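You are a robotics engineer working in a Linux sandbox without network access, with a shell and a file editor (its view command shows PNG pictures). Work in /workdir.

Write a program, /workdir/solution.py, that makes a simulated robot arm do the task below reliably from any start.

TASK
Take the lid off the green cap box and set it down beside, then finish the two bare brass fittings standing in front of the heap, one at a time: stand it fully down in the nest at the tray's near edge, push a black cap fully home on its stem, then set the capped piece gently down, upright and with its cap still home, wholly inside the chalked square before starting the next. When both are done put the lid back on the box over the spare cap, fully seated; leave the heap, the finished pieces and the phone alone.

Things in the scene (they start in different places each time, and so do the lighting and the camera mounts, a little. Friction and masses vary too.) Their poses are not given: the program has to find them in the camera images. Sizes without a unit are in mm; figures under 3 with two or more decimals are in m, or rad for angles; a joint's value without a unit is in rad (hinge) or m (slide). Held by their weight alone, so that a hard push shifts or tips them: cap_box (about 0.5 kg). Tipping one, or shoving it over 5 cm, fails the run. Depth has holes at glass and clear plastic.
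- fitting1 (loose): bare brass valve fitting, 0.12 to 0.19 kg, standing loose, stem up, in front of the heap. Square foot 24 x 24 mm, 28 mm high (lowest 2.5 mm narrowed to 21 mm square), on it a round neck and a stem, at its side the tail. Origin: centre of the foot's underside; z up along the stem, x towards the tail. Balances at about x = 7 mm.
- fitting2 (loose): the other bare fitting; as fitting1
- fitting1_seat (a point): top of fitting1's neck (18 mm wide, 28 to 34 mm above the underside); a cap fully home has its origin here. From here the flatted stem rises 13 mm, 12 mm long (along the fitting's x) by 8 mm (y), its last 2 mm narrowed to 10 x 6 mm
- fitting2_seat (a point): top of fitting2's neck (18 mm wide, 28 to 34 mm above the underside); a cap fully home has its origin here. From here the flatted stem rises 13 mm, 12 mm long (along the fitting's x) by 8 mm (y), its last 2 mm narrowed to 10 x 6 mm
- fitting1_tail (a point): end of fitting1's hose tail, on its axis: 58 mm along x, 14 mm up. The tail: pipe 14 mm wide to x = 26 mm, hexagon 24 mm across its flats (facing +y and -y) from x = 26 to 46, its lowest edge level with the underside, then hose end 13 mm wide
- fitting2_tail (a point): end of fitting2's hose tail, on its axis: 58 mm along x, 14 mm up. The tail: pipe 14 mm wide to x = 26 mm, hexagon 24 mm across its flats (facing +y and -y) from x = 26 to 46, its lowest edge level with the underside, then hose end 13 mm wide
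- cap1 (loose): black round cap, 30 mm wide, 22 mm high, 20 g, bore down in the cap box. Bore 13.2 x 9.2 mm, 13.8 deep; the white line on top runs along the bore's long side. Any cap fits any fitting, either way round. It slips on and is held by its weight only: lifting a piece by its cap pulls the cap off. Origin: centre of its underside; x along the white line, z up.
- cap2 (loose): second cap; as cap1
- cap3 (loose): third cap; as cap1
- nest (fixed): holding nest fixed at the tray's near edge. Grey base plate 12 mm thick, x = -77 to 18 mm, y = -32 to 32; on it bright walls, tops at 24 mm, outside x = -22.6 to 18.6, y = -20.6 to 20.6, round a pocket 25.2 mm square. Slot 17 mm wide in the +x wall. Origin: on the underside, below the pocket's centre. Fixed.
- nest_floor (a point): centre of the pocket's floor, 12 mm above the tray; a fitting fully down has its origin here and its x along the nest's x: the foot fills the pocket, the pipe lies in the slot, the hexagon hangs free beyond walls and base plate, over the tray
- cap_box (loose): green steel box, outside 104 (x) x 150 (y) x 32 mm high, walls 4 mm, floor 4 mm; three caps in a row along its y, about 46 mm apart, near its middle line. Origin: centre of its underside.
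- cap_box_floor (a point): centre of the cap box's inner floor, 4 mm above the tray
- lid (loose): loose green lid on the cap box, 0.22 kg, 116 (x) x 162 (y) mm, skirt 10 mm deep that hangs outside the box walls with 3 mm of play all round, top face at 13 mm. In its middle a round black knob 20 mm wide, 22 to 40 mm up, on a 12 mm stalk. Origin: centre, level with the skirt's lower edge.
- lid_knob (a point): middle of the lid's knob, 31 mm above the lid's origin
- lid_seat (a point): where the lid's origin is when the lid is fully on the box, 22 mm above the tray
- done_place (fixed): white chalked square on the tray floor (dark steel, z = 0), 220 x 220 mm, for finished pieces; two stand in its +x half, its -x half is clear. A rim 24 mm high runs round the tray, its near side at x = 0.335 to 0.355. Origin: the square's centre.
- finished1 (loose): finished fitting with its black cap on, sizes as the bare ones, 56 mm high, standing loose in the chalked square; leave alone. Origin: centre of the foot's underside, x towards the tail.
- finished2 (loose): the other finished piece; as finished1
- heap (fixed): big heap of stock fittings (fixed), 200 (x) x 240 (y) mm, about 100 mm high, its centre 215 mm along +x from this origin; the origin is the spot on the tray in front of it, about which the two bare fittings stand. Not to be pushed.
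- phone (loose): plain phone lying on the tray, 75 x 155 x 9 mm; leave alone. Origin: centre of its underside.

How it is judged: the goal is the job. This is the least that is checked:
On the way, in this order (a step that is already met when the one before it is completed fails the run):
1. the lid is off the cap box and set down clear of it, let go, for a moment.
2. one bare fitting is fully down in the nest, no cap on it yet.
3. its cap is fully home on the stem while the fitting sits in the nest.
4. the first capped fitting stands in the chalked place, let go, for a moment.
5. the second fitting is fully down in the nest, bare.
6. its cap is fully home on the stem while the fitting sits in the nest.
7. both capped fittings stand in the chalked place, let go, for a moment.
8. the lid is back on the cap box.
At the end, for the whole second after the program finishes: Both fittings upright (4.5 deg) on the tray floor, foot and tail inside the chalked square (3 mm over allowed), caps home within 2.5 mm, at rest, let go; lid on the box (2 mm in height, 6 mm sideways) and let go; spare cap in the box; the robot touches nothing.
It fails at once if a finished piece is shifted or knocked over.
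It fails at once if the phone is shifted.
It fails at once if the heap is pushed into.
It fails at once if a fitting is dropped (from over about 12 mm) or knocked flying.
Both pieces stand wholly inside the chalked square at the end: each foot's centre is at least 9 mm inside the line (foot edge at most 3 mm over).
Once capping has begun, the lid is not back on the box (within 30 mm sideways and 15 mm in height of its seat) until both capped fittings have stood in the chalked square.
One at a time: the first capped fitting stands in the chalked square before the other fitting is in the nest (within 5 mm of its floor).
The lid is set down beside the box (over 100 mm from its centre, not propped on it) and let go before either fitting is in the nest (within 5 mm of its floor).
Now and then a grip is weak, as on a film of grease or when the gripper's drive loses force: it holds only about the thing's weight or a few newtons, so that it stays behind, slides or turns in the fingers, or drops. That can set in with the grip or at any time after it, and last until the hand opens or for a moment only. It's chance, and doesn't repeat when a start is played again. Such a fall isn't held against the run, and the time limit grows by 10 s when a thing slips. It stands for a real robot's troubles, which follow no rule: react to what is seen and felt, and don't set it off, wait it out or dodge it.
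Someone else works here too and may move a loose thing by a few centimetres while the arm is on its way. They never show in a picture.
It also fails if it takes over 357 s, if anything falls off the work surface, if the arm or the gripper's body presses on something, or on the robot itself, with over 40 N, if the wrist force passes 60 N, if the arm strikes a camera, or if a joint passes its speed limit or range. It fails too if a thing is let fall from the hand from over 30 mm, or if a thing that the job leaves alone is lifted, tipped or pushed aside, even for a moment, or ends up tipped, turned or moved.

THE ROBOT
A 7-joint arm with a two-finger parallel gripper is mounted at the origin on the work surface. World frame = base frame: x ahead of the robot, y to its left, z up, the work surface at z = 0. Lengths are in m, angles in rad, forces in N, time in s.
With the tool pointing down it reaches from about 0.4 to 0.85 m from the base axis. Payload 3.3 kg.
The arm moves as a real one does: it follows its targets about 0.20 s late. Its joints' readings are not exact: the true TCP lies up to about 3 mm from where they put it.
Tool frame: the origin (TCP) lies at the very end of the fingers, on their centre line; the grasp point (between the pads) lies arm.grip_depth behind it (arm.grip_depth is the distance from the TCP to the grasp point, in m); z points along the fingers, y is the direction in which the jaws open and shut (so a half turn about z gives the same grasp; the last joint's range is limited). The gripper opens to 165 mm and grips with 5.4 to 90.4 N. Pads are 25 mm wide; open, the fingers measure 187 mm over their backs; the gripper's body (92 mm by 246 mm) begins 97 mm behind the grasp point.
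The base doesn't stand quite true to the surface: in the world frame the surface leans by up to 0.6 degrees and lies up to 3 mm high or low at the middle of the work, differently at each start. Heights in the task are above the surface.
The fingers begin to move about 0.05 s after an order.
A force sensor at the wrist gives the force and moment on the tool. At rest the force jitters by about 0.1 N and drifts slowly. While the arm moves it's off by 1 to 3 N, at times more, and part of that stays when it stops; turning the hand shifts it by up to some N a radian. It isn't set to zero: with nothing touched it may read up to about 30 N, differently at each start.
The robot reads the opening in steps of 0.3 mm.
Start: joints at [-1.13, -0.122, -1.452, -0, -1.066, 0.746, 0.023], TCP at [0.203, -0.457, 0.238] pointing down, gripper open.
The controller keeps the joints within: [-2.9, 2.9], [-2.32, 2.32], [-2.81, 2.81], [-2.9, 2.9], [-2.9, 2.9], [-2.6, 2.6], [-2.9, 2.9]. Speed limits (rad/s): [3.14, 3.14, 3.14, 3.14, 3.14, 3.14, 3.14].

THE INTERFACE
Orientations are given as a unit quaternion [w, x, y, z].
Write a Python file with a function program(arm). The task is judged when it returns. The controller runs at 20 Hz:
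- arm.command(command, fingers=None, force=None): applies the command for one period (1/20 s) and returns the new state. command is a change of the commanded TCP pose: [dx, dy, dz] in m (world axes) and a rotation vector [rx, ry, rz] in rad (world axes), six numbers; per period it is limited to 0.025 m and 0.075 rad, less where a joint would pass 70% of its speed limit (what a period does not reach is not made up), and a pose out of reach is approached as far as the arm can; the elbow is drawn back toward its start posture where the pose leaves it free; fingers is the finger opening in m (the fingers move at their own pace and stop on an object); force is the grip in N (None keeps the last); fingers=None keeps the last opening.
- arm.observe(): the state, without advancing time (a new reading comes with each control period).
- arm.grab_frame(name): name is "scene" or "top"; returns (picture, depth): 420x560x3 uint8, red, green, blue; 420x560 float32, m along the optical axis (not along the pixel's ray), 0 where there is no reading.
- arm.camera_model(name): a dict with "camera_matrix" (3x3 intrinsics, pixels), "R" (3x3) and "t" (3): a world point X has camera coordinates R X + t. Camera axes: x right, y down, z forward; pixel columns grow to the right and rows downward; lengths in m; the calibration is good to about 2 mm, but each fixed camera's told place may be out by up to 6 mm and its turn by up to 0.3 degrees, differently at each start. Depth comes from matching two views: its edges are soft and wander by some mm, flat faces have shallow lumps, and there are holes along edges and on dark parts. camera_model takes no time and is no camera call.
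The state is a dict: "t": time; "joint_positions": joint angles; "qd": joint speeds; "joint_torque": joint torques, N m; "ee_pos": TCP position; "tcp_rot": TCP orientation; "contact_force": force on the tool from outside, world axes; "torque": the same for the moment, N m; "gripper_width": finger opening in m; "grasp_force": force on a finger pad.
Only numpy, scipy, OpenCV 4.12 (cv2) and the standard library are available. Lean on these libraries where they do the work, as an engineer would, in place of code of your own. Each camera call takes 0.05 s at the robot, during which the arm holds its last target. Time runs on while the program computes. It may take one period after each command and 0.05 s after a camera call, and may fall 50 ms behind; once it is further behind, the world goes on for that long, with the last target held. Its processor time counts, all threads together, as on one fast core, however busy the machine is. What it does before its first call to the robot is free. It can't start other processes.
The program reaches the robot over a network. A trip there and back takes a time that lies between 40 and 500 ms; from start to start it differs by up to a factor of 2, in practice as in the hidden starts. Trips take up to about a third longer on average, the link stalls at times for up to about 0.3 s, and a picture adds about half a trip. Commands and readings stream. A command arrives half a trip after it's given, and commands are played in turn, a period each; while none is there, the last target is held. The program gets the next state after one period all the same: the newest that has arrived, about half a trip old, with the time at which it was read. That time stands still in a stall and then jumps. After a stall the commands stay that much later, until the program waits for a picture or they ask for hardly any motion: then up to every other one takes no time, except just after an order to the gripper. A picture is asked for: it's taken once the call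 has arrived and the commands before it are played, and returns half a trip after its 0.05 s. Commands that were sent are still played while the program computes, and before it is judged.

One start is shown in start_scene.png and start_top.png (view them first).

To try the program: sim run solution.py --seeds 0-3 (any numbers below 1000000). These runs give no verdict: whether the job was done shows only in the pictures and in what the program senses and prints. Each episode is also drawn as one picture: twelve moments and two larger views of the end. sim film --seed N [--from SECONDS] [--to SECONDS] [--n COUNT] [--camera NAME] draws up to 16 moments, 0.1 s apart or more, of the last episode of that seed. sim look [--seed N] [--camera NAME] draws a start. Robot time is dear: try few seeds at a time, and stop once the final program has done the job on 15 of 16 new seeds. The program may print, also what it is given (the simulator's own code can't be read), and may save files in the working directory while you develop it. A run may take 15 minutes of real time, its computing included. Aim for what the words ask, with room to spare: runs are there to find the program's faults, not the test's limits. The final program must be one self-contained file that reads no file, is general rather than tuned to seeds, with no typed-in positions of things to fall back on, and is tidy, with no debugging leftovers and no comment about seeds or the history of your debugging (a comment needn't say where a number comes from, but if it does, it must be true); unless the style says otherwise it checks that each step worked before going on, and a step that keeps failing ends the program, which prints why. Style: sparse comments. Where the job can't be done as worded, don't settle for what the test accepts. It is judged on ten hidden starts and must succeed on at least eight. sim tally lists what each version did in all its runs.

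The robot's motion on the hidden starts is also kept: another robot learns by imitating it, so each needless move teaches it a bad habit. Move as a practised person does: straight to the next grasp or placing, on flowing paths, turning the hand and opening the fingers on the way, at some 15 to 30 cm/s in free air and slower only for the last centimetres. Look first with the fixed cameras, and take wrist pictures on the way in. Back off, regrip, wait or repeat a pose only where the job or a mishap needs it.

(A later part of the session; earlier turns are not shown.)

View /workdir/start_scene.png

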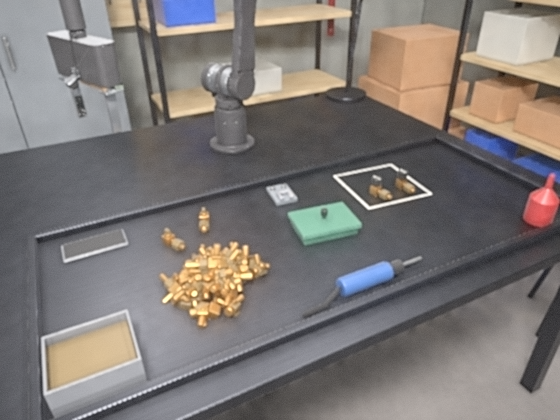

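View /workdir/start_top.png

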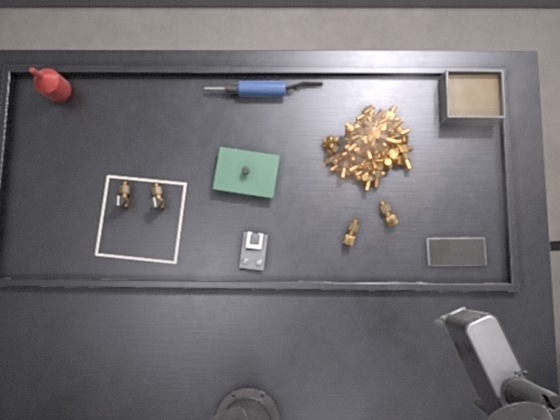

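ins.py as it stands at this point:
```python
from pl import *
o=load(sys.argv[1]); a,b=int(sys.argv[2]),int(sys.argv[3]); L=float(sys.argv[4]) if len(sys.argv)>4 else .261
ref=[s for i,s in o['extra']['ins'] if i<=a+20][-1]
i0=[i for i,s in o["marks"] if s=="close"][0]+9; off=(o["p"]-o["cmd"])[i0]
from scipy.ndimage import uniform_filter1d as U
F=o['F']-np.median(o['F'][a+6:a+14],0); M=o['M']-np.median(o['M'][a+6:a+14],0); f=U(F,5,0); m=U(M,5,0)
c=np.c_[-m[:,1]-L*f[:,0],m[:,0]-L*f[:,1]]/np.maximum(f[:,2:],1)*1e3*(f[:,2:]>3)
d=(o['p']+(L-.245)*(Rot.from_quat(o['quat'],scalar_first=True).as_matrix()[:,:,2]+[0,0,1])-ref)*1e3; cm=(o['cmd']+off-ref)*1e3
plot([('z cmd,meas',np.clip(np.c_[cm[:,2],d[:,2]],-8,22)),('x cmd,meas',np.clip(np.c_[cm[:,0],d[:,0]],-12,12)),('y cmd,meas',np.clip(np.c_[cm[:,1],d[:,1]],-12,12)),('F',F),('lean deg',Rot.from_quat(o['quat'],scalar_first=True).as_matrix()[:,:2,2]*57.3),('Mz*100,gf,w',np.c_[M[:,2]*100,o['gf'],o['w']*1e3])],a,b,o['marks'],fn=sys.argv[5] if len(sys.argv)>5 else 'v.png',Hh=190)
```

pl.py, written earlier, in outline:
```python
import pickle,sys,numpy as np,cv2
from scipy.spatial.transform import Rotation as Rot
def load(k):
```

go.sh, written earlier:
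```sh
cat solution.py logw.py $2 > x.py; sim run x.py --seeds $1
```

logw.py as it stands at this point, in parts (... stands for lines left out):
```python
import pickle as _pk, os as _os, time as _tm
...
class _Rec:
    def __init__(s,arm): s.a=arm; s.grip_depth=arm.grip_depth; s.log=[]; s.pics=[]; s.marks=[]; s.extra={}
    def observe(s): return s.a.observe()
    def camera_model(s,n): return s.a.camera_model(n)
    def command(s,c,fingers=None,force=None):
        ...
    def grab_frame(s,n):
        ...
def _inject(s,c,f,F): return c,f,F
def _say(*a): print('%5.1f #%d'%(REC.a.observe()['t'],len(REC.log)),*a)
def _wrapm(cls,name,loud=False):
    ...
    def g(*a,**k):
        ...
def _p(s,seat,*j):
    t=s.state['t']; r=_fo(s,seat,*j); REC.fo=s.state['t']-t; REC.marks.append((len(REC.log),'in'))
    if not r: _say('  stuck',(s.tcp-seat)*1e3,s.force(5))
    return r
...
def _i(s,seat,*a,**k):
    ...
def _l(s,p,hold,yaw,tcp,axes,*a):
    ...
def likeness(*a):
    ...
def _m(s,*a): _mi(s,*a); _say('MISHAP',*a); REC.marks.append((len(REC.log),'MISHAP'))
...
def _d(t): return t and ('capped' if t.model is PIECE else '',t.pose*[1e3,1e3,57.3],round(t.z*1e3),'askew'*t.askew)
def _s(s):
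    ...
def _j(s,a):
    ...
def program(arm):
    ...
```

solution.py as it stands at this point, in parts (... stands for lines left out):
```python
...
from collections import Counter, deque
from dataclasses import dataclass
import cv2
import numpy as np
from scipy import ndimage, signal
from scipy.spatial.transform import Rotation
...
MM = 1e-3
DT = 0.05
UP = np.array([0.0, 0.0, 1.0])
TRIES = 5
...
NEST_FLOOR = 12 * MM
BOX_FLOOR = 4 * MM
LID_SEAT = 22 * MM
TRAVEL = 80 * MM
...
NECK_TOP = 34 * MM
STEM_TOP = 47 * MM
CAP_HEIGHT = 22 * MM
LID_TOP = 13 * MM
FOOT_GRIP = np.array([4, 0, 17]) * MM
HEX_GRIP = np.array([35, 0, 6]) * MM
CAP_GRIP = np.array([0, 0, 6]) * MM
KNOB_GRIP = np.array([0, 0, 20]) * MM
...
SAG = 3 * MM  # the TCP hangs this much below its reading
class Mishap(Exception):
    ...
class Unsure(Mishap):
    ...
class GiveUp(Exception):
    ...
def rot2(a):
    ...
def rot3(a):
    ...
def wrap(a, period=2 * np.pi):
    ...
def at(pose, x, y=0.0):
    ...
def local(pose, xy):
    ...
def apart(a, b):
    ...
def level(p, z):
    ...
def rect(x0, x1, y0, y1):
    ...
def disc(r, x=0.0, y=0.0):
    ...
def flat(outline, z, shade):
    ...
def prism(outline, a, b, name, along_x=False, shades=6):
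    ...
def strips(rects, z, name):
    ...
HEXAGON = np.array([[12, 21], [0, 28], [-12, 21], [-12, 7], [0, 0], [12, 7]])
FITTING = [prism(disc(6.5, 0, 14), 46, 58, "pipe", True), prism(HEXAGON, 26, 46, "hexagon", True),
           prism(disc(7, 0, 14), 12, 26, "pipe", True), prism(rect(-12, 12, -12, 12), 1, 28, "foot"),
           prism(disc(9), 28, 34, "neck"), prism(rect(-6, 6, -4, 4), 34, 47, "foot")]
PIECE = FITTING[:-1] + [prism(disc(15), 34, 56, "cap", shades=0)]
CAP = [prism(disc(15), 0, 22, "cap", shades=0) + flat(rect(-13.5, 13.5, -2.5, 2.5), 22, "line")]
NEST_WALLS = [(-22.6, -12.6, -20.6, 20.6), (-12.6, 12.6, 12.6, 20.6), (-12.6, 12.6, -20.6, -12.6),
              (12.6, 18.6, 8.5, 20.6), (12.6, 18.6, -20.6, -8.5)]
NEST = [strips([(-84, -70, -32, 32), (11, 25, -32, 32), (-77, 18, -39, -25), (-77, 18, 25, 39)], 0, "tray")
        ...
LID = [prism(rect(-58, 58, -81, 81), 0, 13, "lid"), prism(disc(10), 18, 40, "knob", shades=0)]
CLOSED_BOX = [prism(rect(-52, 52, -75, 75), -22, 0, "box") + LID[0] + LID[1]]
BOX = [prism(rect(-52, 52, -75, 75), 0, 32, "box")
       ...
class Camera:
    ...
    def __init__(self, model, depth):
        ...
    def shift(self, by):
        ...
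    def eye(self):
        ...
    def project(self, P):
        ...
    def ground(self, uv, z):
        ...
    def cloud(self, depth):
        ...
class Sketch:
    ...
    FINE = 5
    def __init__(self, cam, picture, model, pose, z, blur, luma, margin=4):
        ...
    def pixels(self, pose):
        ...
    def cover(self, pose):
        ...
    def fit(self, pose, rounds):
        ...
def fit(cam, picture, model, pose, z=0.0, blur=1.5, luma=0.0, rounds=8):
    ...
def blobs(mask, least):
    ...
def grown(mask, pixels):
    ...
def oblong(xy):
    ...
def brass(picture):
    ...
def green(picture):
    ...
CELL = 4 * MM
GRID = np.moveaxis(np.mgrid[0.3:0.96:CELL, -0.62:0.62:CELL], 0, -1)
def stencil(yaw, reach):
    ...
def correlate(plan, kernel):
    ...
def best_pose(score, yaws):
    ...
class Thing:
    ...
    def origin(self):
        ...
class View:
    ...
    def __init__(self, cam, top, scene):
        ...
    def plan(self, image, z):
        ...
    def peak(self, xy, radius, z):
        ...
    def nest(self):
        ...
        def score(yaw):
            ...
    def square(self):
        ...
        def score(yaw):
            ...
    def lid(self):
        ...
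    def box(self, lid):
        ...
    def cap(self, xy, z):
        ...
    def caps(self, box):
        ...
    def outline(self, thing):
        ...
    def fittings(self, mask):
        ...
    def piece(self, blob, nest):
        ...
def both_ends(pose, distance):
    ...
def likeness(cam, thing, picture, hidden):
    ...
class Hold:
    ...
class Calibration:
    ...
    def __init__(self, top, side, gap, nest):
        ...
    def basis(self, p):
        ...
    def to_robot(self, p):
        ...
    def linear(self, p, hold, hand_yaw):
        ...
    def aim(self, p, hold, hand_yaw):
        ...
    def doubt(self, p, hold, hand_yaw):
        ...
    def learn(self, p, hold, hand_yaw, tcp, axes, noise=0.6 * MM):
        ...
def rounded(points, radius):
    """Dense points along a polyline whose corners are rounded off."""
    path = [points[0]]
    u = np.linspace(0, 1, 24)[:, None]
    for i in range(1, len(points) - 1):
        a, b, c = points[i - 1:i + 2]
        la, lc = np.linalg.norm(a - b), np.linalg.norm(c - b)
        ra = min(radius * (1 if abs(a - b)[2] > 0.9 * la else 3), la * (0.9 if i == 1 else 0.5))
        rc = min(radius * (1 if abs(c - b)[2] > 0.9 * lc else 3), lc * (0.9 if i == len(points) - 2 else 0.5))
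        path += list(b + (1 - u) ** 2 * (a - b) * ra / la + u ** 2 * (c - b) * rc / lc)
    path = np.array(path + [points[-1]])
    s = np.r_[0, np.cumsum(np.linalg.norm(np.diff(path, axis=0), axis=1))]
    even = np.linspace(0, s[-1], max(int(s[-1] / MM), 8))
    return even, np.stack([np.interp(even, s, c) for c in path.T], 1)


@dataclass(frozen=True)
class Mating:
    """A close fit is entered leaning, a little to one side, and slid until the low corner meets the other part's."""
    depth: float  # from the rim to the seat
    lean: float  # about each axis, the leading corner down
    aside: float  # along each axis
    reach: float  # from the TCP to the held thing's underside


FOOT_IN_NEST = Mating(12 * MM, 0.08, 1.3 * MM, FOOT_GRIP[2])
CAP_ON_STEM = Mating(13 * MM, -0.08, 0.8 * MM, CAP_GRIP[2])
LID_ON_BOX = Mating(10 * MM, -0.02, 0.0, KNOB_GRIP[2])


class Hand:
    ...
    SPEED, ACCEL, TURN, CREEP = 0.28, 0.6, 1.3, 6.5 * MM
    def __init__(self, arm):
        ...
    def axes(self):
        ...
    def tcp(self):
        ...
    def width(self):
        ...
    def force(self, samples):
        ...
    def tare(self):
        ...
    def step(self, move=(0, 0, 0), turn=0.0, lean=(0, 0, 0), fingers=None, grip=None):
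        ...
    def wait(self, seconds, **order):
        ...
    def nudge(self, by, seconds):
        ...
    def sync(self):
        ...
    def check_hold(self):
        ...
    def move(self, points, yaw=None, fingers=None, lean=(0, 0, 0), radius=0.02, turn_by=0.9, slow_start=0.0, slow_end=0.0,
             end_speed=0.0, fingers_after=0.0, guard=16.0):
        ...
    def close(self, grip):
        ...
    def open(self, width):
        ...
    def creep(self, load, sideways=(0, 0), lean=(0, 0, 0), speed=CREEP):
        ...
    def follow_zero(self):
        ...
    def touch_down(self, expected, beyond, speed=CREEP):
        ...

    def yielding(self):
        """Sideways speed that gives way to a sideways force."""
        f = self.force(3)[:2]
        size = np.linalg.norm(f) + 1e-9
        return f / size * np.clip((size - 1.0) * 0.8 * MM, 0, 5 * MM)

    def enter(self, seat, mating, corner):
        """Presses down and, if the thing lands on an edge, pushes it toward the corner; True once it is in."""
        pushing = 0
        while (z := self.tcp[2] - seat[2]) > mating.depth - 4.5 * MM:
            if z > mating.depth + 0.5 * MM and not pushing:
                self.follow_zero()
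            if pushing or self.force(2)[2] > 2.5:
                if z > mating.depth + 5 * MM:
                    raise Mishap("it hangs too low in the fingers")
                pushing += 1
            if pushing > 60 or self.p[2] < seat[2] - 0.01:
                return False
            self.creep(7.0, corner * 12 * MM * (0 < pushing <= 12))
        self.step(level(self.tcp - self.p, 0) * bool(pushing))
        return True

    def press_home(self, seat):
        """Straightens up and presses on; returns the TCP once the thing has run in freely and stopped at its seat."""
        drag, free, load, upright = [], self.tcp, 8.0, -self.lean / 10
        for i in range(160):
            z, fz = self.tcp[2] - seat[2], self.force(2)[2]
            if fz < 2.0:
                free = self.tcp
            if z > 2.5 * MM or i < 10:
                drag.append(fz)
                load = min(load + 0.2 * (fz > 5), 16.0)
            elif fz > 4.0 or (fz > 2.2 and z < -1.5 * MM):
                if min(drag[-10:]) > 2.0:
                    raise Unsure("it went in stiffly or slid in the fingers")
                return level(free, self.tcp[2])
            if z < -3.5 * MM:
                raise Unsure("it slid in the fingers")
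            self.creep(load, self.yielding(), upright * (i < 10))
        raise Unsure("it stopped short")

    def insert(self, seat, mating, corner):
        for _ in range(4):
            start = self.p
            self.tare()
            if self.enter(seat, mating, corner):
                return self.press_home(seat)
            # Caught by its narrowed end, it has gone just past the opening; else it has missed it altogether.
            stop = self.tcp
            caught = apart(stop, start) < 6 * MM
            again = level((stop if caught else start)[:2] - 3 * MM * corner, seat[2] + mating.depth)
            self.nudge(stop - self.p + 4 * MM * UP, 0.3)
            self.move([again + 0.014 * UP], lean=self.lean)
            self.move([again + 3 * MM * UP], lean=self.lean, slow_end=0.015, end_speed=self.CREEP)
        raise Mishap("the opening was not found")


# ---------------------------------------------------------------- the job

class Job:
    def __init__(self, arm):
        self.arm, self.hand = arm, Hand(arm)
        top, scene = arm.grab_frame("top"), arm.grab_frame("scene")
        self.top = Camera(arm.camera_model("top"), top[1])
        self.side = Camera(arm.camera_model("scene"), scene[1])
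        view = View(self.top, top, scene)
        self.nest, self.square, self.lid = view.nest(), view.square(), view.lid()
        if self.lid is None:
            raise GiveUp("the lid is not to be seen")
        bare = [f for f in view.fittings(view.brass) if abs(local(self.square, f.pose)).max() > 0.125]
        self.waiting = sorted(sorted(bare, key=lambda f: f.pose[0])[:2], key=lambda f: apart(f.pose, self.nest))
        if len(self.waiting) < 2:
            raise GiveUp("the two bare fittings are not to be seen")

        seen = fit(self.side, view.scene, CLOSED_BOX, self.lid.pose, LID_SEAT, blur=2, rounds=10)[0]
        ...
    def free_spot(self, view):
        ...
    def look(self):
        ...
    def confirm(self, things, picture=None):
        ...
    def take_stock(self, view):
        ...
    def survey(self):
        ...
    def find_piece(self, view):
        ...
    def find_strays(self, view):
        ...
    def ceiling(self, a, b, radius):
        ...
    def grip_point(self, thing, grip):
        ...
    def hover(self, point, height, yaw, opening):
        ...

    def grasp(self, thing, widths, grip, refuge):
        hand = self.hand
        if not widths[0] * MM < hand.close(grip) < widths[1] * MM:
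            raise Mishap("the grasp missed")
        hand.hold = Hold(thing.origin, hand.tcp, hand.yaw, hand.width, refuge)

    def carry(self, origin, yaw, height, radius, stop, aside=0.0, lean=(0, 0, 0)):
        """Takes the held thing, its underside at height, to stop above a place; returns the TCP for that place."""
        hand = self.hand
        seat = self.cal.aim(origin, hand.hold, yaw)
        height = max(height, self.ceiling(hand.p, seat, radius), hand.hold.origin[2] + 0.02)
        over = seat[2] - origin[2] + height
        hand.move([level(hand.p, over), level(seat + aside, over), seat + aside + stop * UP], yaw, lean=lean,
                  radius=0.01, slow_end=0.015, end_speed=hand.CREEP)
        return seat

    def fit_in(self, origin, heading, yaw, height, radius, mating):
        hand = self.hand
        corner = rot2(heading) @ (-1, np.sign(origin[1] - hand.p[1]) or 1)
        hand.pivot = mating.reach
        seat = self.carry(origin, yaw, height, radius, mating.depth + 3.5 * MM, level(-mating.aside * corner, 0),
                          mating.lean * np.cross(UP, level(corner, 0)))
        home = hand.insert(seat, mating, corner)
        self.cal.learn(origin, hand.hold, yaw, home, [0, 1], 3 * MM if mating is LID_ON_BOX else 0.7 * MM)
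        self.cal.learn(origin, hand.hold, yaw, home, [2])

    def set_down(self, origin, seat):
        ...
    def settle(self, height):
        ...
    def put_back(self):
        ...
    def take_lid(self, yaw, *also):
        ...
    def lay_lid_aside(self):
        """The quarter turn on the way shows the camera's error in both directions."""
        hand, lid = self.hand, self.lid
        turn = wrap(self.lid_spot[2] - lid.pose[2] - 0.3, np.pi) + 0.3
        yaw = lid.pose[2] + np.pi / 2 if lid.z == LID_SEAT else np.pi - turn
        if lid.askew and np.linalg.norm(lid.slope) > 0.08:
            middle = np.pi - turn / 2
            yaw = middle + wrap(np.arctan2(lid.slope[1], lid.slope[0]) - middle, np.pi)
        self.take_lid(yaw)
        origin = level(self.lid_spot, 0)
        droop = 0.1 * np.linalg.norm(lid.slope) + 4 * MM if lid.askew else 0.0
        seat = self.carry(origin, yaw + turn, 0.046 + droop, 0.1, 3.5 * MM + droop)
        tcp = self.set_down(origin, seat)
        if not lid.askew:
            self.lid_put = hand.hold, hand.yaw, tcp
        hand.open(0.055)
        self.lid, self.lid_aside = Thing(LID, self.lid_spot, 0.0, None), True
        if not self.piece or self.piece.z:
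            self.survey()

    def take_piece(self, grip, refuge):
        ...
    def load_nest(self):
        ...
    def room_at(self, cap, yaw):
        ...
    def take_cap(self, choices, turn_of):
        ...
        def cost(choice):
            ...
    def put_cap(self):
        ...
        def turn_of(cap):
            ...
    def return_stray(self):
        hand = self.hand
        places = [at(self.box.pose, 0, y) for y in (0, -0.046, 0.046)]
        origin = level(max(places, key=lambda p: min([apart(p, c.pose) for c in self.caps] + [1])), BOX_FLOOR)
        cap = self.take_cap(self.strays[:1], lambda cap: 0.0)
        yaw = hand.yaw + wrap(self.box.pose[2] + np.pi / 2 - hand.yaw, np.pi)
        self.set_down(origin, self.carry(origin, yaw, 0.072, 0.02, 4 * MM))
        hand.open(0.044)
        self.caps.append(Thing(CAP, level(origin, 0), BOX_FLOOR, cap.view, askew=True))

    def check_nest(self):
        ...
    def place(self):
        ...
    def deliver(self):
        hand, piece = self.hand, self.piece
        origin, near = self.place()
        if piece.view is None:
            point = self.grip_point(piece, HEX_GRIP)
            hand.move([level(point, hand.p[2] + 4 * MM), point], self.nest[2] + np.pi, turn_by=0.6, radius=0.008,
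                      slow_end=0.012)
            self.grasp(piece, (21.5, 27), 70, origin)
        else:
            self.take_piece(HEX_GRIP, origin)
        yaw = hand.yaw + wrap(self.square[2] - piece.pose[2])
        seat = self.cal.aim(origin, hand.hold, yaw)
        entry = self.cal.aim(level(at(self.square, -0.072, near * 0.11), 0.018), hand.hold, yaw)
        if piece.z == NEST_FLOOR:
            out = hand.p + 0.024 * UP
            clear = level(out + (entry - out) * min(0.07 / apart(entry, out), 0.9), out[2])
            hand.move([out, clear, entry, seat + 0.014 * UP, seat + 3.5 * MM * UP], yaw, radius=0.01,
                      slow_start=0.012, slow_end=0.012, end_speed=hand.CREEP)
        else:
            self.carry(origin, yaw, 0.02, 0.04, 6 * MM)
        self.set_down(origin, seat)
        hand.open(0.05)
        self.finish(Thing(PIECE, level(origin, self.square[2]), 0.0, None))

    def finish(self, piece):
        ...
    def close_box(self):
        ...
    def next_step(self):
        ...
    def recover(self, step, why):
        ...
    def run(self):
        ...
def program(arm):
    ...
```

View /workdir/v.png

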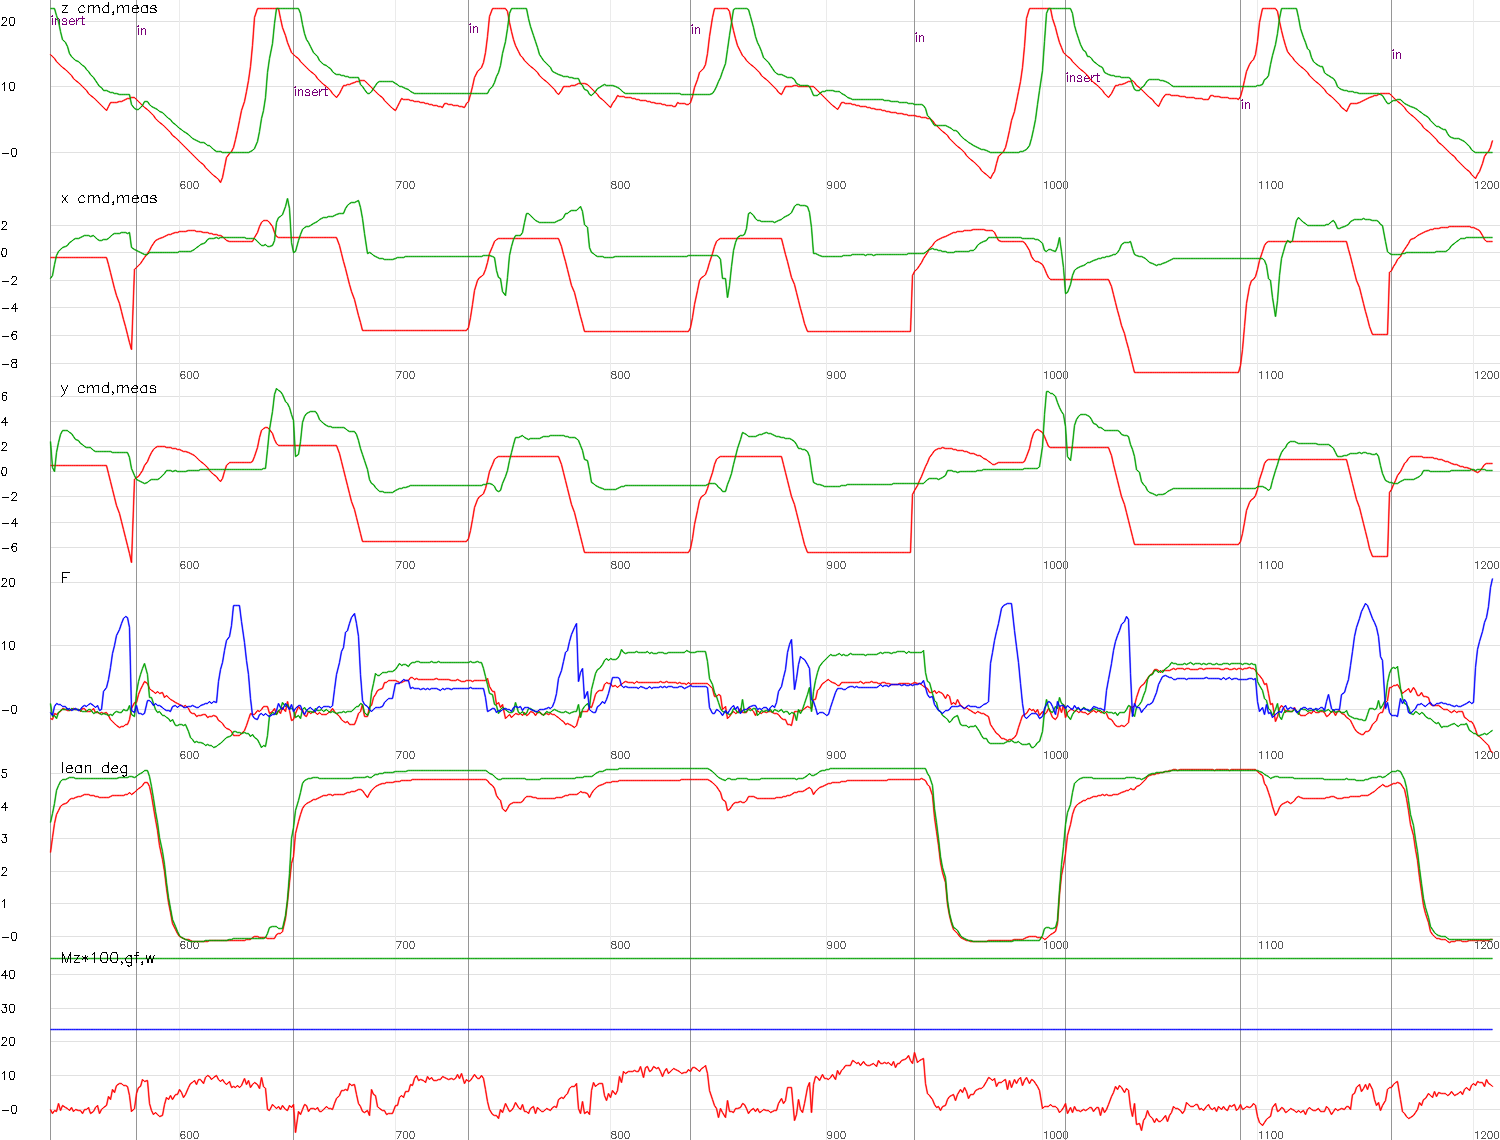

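```bash
cd /workdir; python3 - <<'E'
s=open('solution.py').read()
a=s.index("    def enter(self"); b=s.index("# ---------------------------------------------------------------- the job")
s=s[:a]+'''    def enter(self, seat, mating, corner):
        """Presses down; on an edge, pushes toward the corner and eases off again. Returns (is in, met a wall)."""
        start, ticks, wall = self.p, 0, False
        while (z := self.tcp[2] - seat[2]) > mating.depth - 4.5 * MM:
            if ticks > 56:
                return False, wall
            if ticks or self.force(2)[2] > 2.5:
                if z > mating.depth + 5 * MM:
                    raise Mishap("it hangs too low in the fingers")
                ticks += 1
                if ticks <= 24:
                    target = level(start[:2] + corner * 7 * MM, self.tcp[2] - 2.2 * MM)
                else:
                    target = level(self.tcp[:2] + corner * 1.5 * MM, self.tcp[2] - 3.2 * MM)
                wall = wall or self.force(4)[:2] @ corner < -6.0
                limit = np.array([16, 16, 10]) * MM * DT
                self.step(np.clip(target - self.p, -limit, limit * (1, 1, ticks < 4)))
                self.check_hold()
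            else:
                if z > mating.depth + 0.5 * MM:
                    self.follow_zero()
                self.creep(7.0)
        if ticks:
            self.step(level(self.tcp[:2] - 0.5 * MM * corner - self.p[:2], 0))
        return True, wall

    def press_home(self, seat):
        """Straightens up and presses on; returns the TCP once the thing has run in freely and stopped at its seat."""
        drag, free, load, upright = [], self.tcp, 10.0, -self.lean / 10
        for i in range(160):
            z, fz = self.tcp[2] - seat[2], self.force(2)[2]
            if fz < 2.0:
                free = self.tcp
            if z > 2.5 * MM or i < 10:
                drag.append(fz)
                load = min(load + 0.2 * (fz > 5), 16.0)
            elif fz > 4.0 or (fz > 2.2 and z < -1.5 * MM):
                if min(drag[-10:]) > 2.0:
                    raise Unsure("it went in stiffly or slid in the fingers")
                return level(free, self.tcp[2])
            if z < -3.5 * MM:
                raise Unsure("it slid in the fingers")
            self.creep(load, self.yielding() * (i >= 10), upright * (i < 10))
        raise Unsure("it stopped short")

    def insert(self, seat, mating, corner):
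        across = np.array([-corner[1], corner[0]])
        others = [self.p[:2] + 3.5 * MM * d for d in (-corner, corner, across, -across)]
        for _ in range(6):
            self.tare()
            inside, wall = self.enter(seat, mating, corner)
            if inside:
                return self.press_home(seat)
            if not (wall or others):
                break
            # Stopped by its narrowed end, it is just past the opening; else it has missed it altogether.
            again = level(self.tcp[:2] - 2.5 * MM * corner if wall else others.pop(0), seat[2] + mating.depth)
            self.nudge(self.tcp - self.p + 4 * MM * UP, 0.3)
            self.move([again + 0.014 * UP], lean=self.lean)
            self.move([again + 3.5 * MM * UP], lean=self.lean, slow_end=0.015, end_speed=self.CREEP)
        raise Mishap("the opening was not found")


'''+s[b:]
open('solution.py','w').write(s)
s=open('logw.py').read()
s=s.replace("if not r: _say('  stuck',","if not r[0]: _say('  stuck',r[1],")
open('logw.py','w').write(s)
E
sh go.sh 3 e5.py
```

```text
seed 3: ran (77.28 s, 0.57 s of it while the program computed)
  peaks (forces smoothed over 0.04 s; joint_speed as a share of its limit): {'wrist_N': 27.58, 'joint_speed': 0.46}
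  printed:
     13.8 #232 learn [0, 1] [3.8 2.2] 
     21.7 #389 insert 312 12 find 2.1 took 3.9 err [ 0.5 -1.2 -1.2]
    corner [-0.9 -1.1]
    err (0, 0)  26.7 #490 insert 422 12 find 2.0 took 3.4 err [-0.1 -0.  -0. ]
    err (1.5, 1.5)  32.2 #598 insert 524 12 find 2.2 took 3.7 err [-0.1 -0.1 -0. ]
    err (-1.5, 1.5)  37.8 #711 insert 631 12 find 2.8 took 4.0 err [-0.1 -0.  -0. ]
    err (1.5, -1.5)  42.9 #813 insert 744 12 find 2.0 took 3.4 err [0.9 0.  0. ]
    err (3, 0)  48.7 #929   stuck True [3.7 1.2 9.2] [-5.7  1.2 28. ]
     53.7 #1029   stuck True [ 6.   1.7 10. ] [-6.2  1.3 28. ]
     58.7 #1129   stuck True [ 8.8  1.9 10.4] [-5.2  1.7 28.3]
     63.7 #1229   stuck True [11.6  2.2 10.7] [-5.8  0.7 28.4]
     68.7 #1328   stuck True [14.5  2.2 10.9] [-5.4  2.2 27.7]
     73.6 #1428   stuck True [17.1  2.5 11.2] [-5.9  0.1 27.8]
     74.8 #1452 MISHAP the opening was not found
    Stopped: the opening was not found
    forcedrops [] like [1.0, 1.0]
    saved 4892242
seed 3 drawn, picture: /workdir/pics/film_30_3.png
1 run
```

```bash
cd /workdir; python3 - <<'E'
s=open('solution.py').read()
a=s.index("    def enter(self"); b=s.index("    def press_home")
s=s[:a]+'''    def enter(self, seat, mating, sides):
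        """Presses down; on an edge, pushes toward two sides and eases off. Returns whether it is in, and the walls met."""
        start, corner, ticks, walls = self.p, sides.sum(0), 0, np.zeros(2, bool)
        while (z := self.tcp[2] - seat[2]) > mating.depth - 4.5 * MM:
            if ticks > 56:
                return False, walls
            if ticks or self.force(2)[2] > 2.5:
                if z > mating.depth + 5 * MM:
                    raise Mishap("it hangs too low in the fingers")
                ticks += 1
                walls |= sides @ self.force(4)[:2] < -3.5 - 0.15 * self.force(4)[2]
                lead = np.interp(self.force(3)[2], (5, 13), (2.8, 1.0)) * MM
                side = start[:2] + corner * 7 * MM if ticks <= 30 else self.tcp[:2] + corner * 1.5 * MM
                limit = np.array([16, 16, 10]) * MM * DT
                self.step(np.clip(level(side, self.tcp[2] - lead) - self.p, -limit, limit))
                self.check_hold()
            else:
                if z > mating.depth + 0.5 * MM:
                    self.follow_zero()
                self.creep(7.0)
        if ticks:
            self.step(level(self.tcp[:2] - 0.5 * MM * corner - self.p[:2], 0))
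        return True, walls

'''+s[b:]
a=s.index("    def insert(self"); b=s.index("# ---------------------------------------------------------------- the job")
s=s[:a]+'''    def insert(self, seat, mating, sides):
        """From the start that mating.approach gives, works the held thing home; returns the TCP there."""
        guesses = [seat + level(3.5 * MM * (sides.T @ d), 0) for d in ((-1, -1), (1, 1), (1, -1), (-1, 1))]
        for retries_left in range(5, -1, -1):
            self.tare()
            inside, walls = self.enter(seat, mating, sides)
            if inside:
                return self.press_home(seat)
            if not retries_left or not (walls.any() or guesses):
                break
            if walls.any():
                guess = level(self.tcp[:2] + sides.T @ np.where(walls, -1.5, 2.5) * MM, seat[2])
            else:
                guess = guesses.pop(0)
            offset, lean = mating.approach(sides)
            self.nudge(self.tcp - self.p + 4 * MM * UP, 0.3)
            self.move([guess + offset + 0.011 * UP], lean=lean)
            self.move([guess + offset], lean=lean, slow_end=0.015, end_speed=self.CREEP)
        raise Mishap("the opening was not found")


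'''+s[b:]
s=s.replace('''held thing's underside

''','''held thing's underside

    def approach(self, sides):
        """Start relative to the seat, and lean, for sliding toward the corner between two sides (unit rows)."""
        corner = level(sides.sum(0), 0)
        return (self.depth + 3.5 * MM) * UP - self.aside * corner, self.lean * np.cross(UP, corner)

''',1)
s=s.replace("radius, stop, aside=0.0, lean=(0, 0, 0)):","radius, offset, lean=(0, 0, 0)):").replace("to stop above a place","to just short of a place").replace("level(seat + aside, over), seat + aside + stop * UP]","level(seat + offset, over), seat + offset]")
s=s.replace("3.5 * MM + droop)","(3.5 * MM + droop) * UP)").replace("0.072, 0.02, 4 * MM))","0.072, 0.02, 4 * MM * UP))").replace("0.04, 6 * MM)","0.04, 6 * MM * UP)")
a=s.index("        corner = rot2(heading)"); b=s.index("        self.cal.learn(origin, hand.hold, yaw, home, [0, 1]")
s=s[:a]+'''        sides = rot2(heading).T * [[1], [np.sign(origin[1] - hand.p[1]) or 1]]
        hand.pivot = mating.reach
        home = hand.insert(self.carry(origin, yaw, height, radius, *mating.approach(sides)), mating, sides)
'''+s[b:]
open('solution.py','w').write(s)
E
cat > e5.py <<'E'
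_old=Hand.insert
def _insert(s,seat,mating,sides):
    def regrip(home):
        h=s.hold; s.wait(.5); s.open(h.width+.006); s.move([home]); s.wait(.6); s.close(50); s.hold=h; print('regrip')
    def go(seat,sides):
        try:
            r=_old(s,seat,mating,sides)
            if s.state['grasp_force']<25: regrip(r)
            return r
        except Unsure:
            regrip(level(s.tcp,seat[2])); return level(s.tcp,seat[2])
        except Mishap: return seat
    home=go(seat,sides)
    for e in ERR:
      for sx in SX:
        sd=sides*[[sx],[1]]; off=level(-sd.T@np.array(e)*MM,0); o,lean=mating.approach(sd); st=home+off+o
        s.nudge(s.tcp-s.p,.2); s.move([s.p+UP*.02,st+UP*.017],slow_start=.012,guard=40,radius=.003,lean=s.lean); s.move([st+UP*.012],lean=lean); s.wait(.3); s.move([st],lean=lean,slow_end=.015,end_speed=s.CREEP)
        print('err',e,sx,end=' '); r=go(home+off,sd)
    return home
ERR=[(1.5,1.5),(-1.5,-1.5),(1.5,-1.5),(2.7,0),(0,2.7),(-3,0)]; SX=(1,-1)
Hand.insert=_insert
def _run(s):
    s.lay_lid_aside(); s.load_nest(); s.put_cap()
Job.run=_run
E
sh go.sh 3 e5.py
```

```text
seed 3: ran (171.37 s, 0.6 s of it while the program computed)
  peaks (forces smoothed over 0.04 s; joint_speed as a share of its limit): {'wrist_N': 25.37, 'joint_speed': 0.47}
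  printed:
     13.6 #231 learn [0, 1] [3.9 2.3] 
     21.4 #386 insert 311 12 find 2.0 took 3.8 err [ 1.1 -1.3  0.9]
    err (1.5, 1.5) 1  27.2 #502 insert 431 12 find 1.8 took 3.6 err [ 1.4 -1.4 -0. ]
    err (1.5, 1.5) -1  33.1 #620 insert 547 12 find 2.4 took 3.7 err [-1.5 -2.2 -0. ]
    err (-1.5, -1.5) 1  38.3 #724 insert 665 12 find 1.8 took 2.9 err [-1.7  1.5 -0. ]
    err (-1.5, -1.5) -1  43.4 #825 insert 769 12 find 1.6 took 2.8 err [ 1.3  1.6 -0. ]
    err (1.5, -1.5) 1  49.2 #940 insert 870 12 find 1.8 took 3.5 err [ 1.2  1.6 -0.1]
    err (1.5, -1.5) -1  55.5 #1068   stuck [False  True] [0.6 0.5 8.6] [-3.3  2.1 17.5]
     60.5 #1167 insert 985 12 find 2.2 took 9.1 err [-1.7  1.4 -0. ]
    err (2.7, 0) 1  66.2 #1282 insert 1212 12 find 1.9 took 3.5 err [ 2.5 -0.  -0.1]
    err (2.7, 0) -1  72.5 #1407   stuck [False  True] [1.  0.9 9.7] [-2.8  2.2 17.6]
     77.4 #1505 insert 1327 12 find 2.4 took 8.9 err [-2.8 -0.3 -0. ]
    err (0, 2.7) 1  83.4 #1624 insert 1550 12 find 1.8 took 3.7 err [ 0.8 -2.6 -0.1]
    err (0, 2.7) -1  89.4 #1744 insert 1669 12 find 2.6 took 3.8 err [-0.  -3.1 -0. ]
    err (-3, 0) 1  95.5 #1868 insert 1789 12 find 2.4 took 4.1 err [-2.4 -0.1 -0. ]
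    err (-3, 0) -1 101.8 #1994   stuck [False  True] [ 1.8 -1.1  9.5] [-1.7  2.3 17.3]
    106.8 #2093   stuck [False  True] [ 1.6 -1.1  9.6] [-0.6  1.2 16.9]
    111.7 #2191   stuck [False  True] [ 1.6 -1.1  9.6] [-0.7  2.1 17.3]
    116.7 #2291   stuck [False  True] [ 1.6 -1.   9.5] [-0.9  1.4 18.1]
    121.7 #2390   stuck [False  True] [ 1.6 -1.2  9.6] [-1.   3.5 17. ]
    126.6 #2489   stuck [False  True] [ 1.6 -1.   9.5] [-0.5  1.2 17.5]
    126.6 #2489 MISHAP the opening was not found
    139.1 #2732 MISHAP it went in stiffly or slid in the fingers
    regrip
    err (1.5, 1.5) 1 148.1 #2911   stuck [False False] [12.9 -3.5 11.5] [-2.7  2.3 17.5]
    153.6 #3022 insert 2827 13 find 2.4 took 9.8 err [-0.5 -0.1 -1.3]
    err (1.5, 1.5) -1 165.8 #3266 MISHAP it stopped short
    regrip
    168.8 #3326 MISHAP it slipped from the fingers
    Stopped: it slipped from the fingers
    forcedrops [285] like [1.0, 1.0, 1.0, 0.99]
    saved 5623142
seed 3 drawn, picture: /workdir/pics/film_31_3.png
1 run
```

```bash
cd /workdir; sed -i 's/^ERR=.*/ERR=[(1.5,1.5),(-1.5,-1.5),(1.5,-1.5),(-1.5,1.5),(2.7,0),(0,2.7),(-2.7,0),(0,-2.7)]; SX=(1,)/; s/    for e in ERR:/    for e in ERR*(mating is CAP_ON_STEM):/' e5.py; sh go.sh 3-4 e5.py
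```

```text
seed 3: ran (86.56 s, 0.45 s of it while the program computed)
  peaks (forces smoothed over 0.04 s; joint_speed as a share of its limit): {'wrist_N': 25.14, 'joint_speed': 0.47}
  printed:
     13.5 #232 learn [0, 1] [3.8 2.2] 
     21.9 #396 insert 312 12 find 2.2 took 4.3 err [ 0.9 -1.1 -1.3]
     32.2 #594 MISHAP it slid in the fingers
    regrip
    err (1.5, 1.5) 1  41.3 #777 insert 690 13 find 2.3 took 4.3 err [ 3.8 -3.3 -0.7]
    err (-1.5, -1.5) 1  46.9 #888 insert 822 13 find 1.6 took 3.3 err [-1.4  1.7 -0.7]
    err (1.5, -1.5) 1  52.9 #1009 insert 933 13 find 2.0 took 3.8 err [ 6.3 -2.   0.6]
    err (-1.5, 1.5) 1  59.1 #1133 insert 1054 13 find 1.9 took 4.0 err [ 0.9 -1.6 -0.7]
    err (2.7, 0) 1  65.5 #1262 insert 1178 13 find 2.3 took 4.2 err [ 5.2 -2.8 -0.5]
    err (0, 2.7) 1  72.1 #1393 insert 1307 13 find 2.3 took 4.3 err [ 2.4 -3.8 -0.7]
    err (-2.7, 0) 1  77.7 #1505 insert 1438 13 find 1.7 took 3.4 err [-1.3  1.4 -0.6]
    err (0, -2.7) 1  83.4 #1620 insert 1550 13 find 1.8 took 3.5 err [-0.6  1.9 -0.7]
    Done.
    forcedrops [407, 483] like [1.0, 1.0, 1.0, 0.99]
    saved 6061442
seed 4: ran (116.67 s, 0.33 s of it while the program computed)
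  peaks (forces smoothed over 0.04 s; joint_speed as a share of its limit): {'wrist_N': 23.4, 'joint_speed': 0.46}
  printed:
     13.6 #229 learn [0, 1] [7.8 0.8] 
     21.1 #377 insert 305 12 find 2.1 took 3.6 err [ 3.8 -3.   2. ]
     32.1 #590 insert 509 13 find 2.2 took 4.0 err [ 2.2 -1.7 -0.8]
    err (1.5, 1.5) 1  38.4 #714 insert 635 13 find 2.0 took 4.0 err [ 0.2  0.9 -0.5]
    err (-1.5, -1.5) 1  44.5 #837   stuck [ True False] [ 9.8 -4.5 14.4] [-2.3  3.  15.7]
     49.3 #933   stuck [False False] [ 13.4 -15.9  10.8] [-1.7  2.9 17.8]
     54.6 #1039 MISHAP it went in stiffly or slid in the fingers
    regrip
    err (1.5, -1.5) 1  63.2 #1212 MISHAP it slid in the fingers
    regrip
    err (-1.5, 1.5) 1  71.9 #1385   stuck [False False] [ 9.6 -5.9 12.7] [-2.6  1.8 15.4]
     77.3 #1492   stuck [False False] [ 8.8 -4.2 12.9] [-2.1  2.4 15.1]
     81.3 #1573 insert 1307 13 find 1.6 took 13.3 err [-0.7 -2.9  1.4]
    err (2.7, 0) 1  87.2 #1692 insert 1618 13 find 2.0 took 3.7 err [ 2.8 -1.7  0.6]
    err (0, 2.7) 1  93.4 #1816   stuck [False False] [ 9.6 -5.5 12.5] [-2.8  1.8 15.7]
     98.7 #1922   stuck [False False] [ 7.1 -4.4 12.7] [-2.2  2.9 15.8]
    102.7 #2001 insert 1737 13 find 1.7 took 13.2 err [ 0.8 -2.9  1.7]
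    err (-2.7, 0) 1 107.7 #2101 insert 2045 13 find 1.7 took 2.8 err [-1.2 -0.3  1.3]
    err (0, -2.7) 1 113.5 #2218 insert 2146 13 find 1.7 took 3.6 err [-1.3  3.1 -0.7]
    Done.
    forcedrops [350, 1092, 1233] like [0.99, 0.98, 1.0, 0.99]
    saved 6201274
seed 3 drawn, picture: /workdir/pics/film_33_3.png
seed 4 drawn, picture: /workdir/pics/film_33_4.png
2 run
```

```bash
cd /workdir; python3 ins.py 6201274 509 1050 .251; python3 ins.py 6061442 690 1270 .251 v2.png
```

View /workdir/v.png

View /workdir/v2.png

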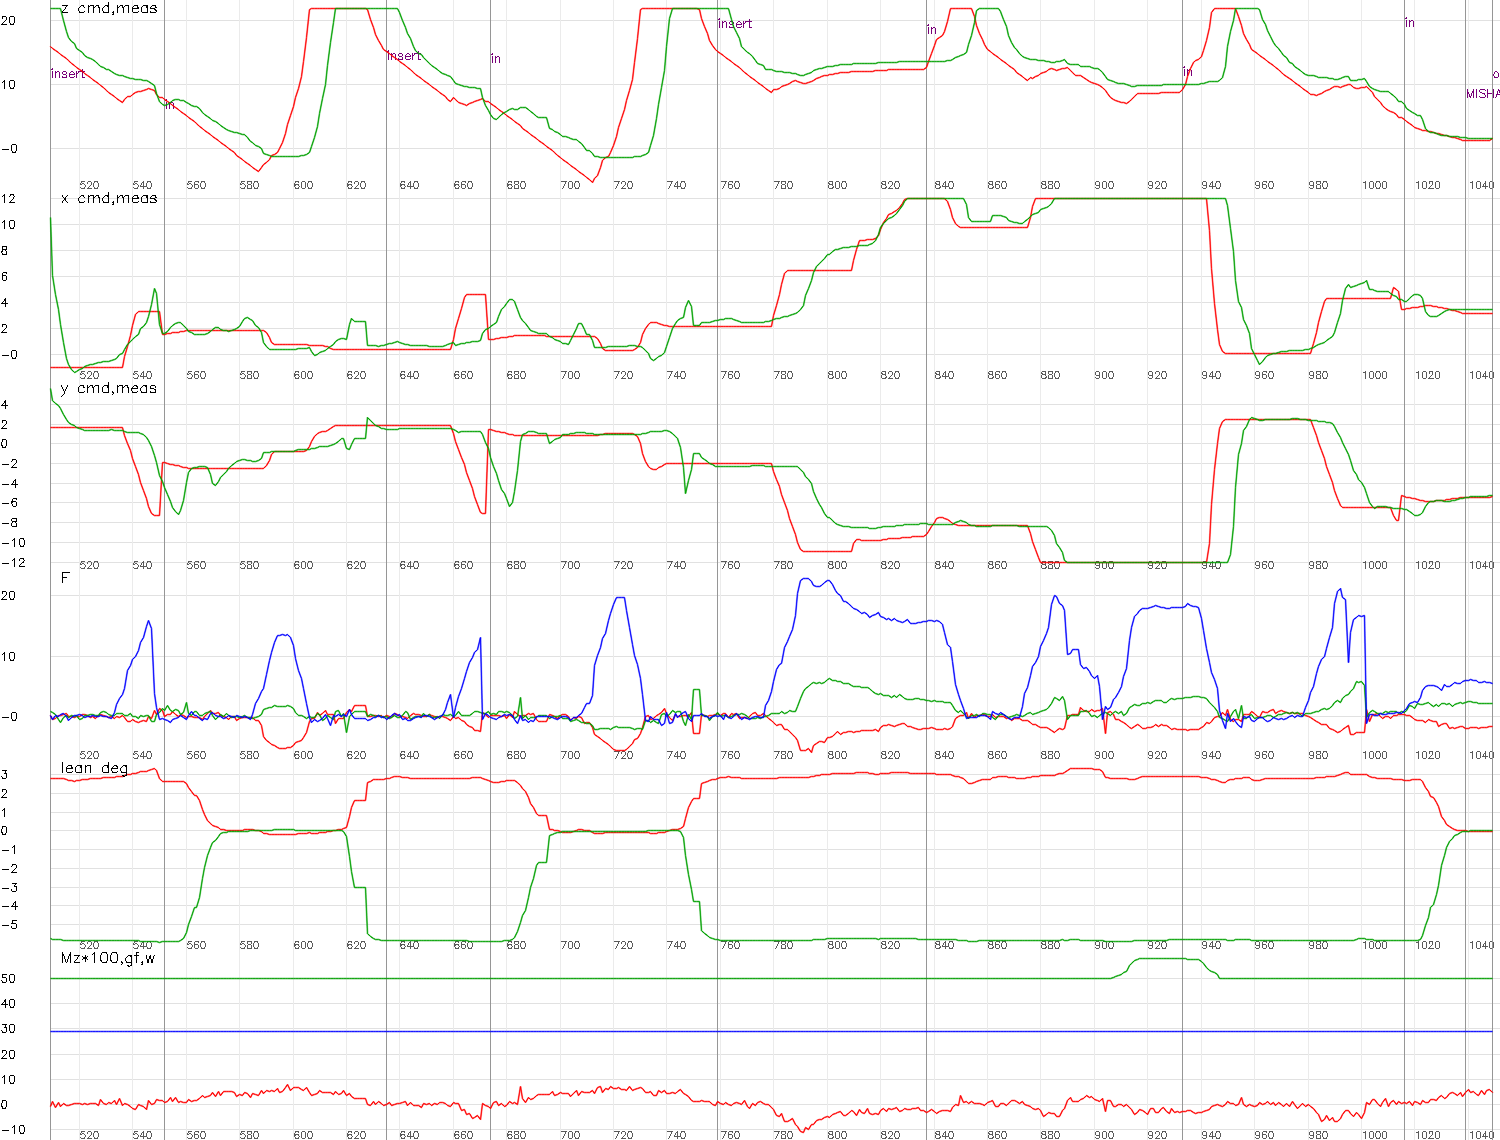

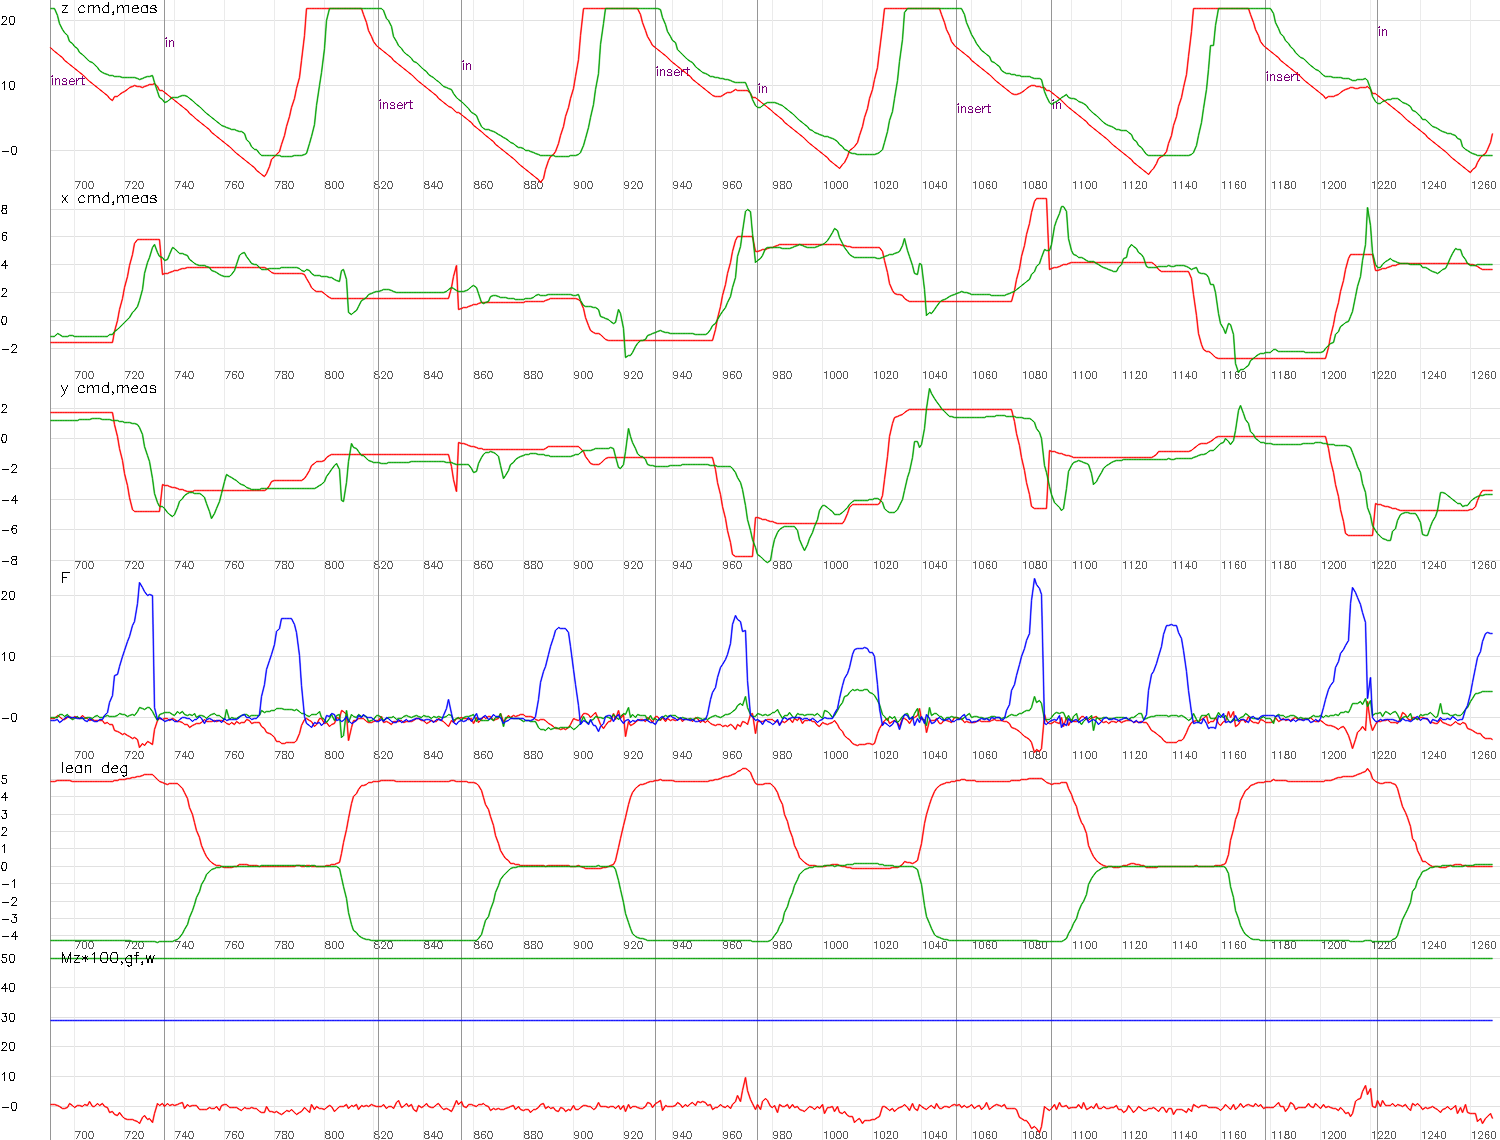

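```bash
cd /workdir; python3 - <<'E'
from pl import *
T=[]
for k,idx in (('2983042',(1016,1694,2083,2473)),('2615943',(785,))):
    o=load(k)
    for n,i,s,f in o['pics']:
        if any(abs(i-j)<12 for j in idx) and s['ee_pos'][0]<.35:
            T.append(cv2.resize(f[0][190:290,210:330] if n=='top' else f[0][150:250,220:340],None,fx=3,fy=3,interpolation=cv2.INTER_CUBIC))
cv2.imwrite('v.png',np.vstack([np.hstack(T[0::2]),np.hstack(T[1::2])])[...,::-1])
E
```

View /workdir/v.png

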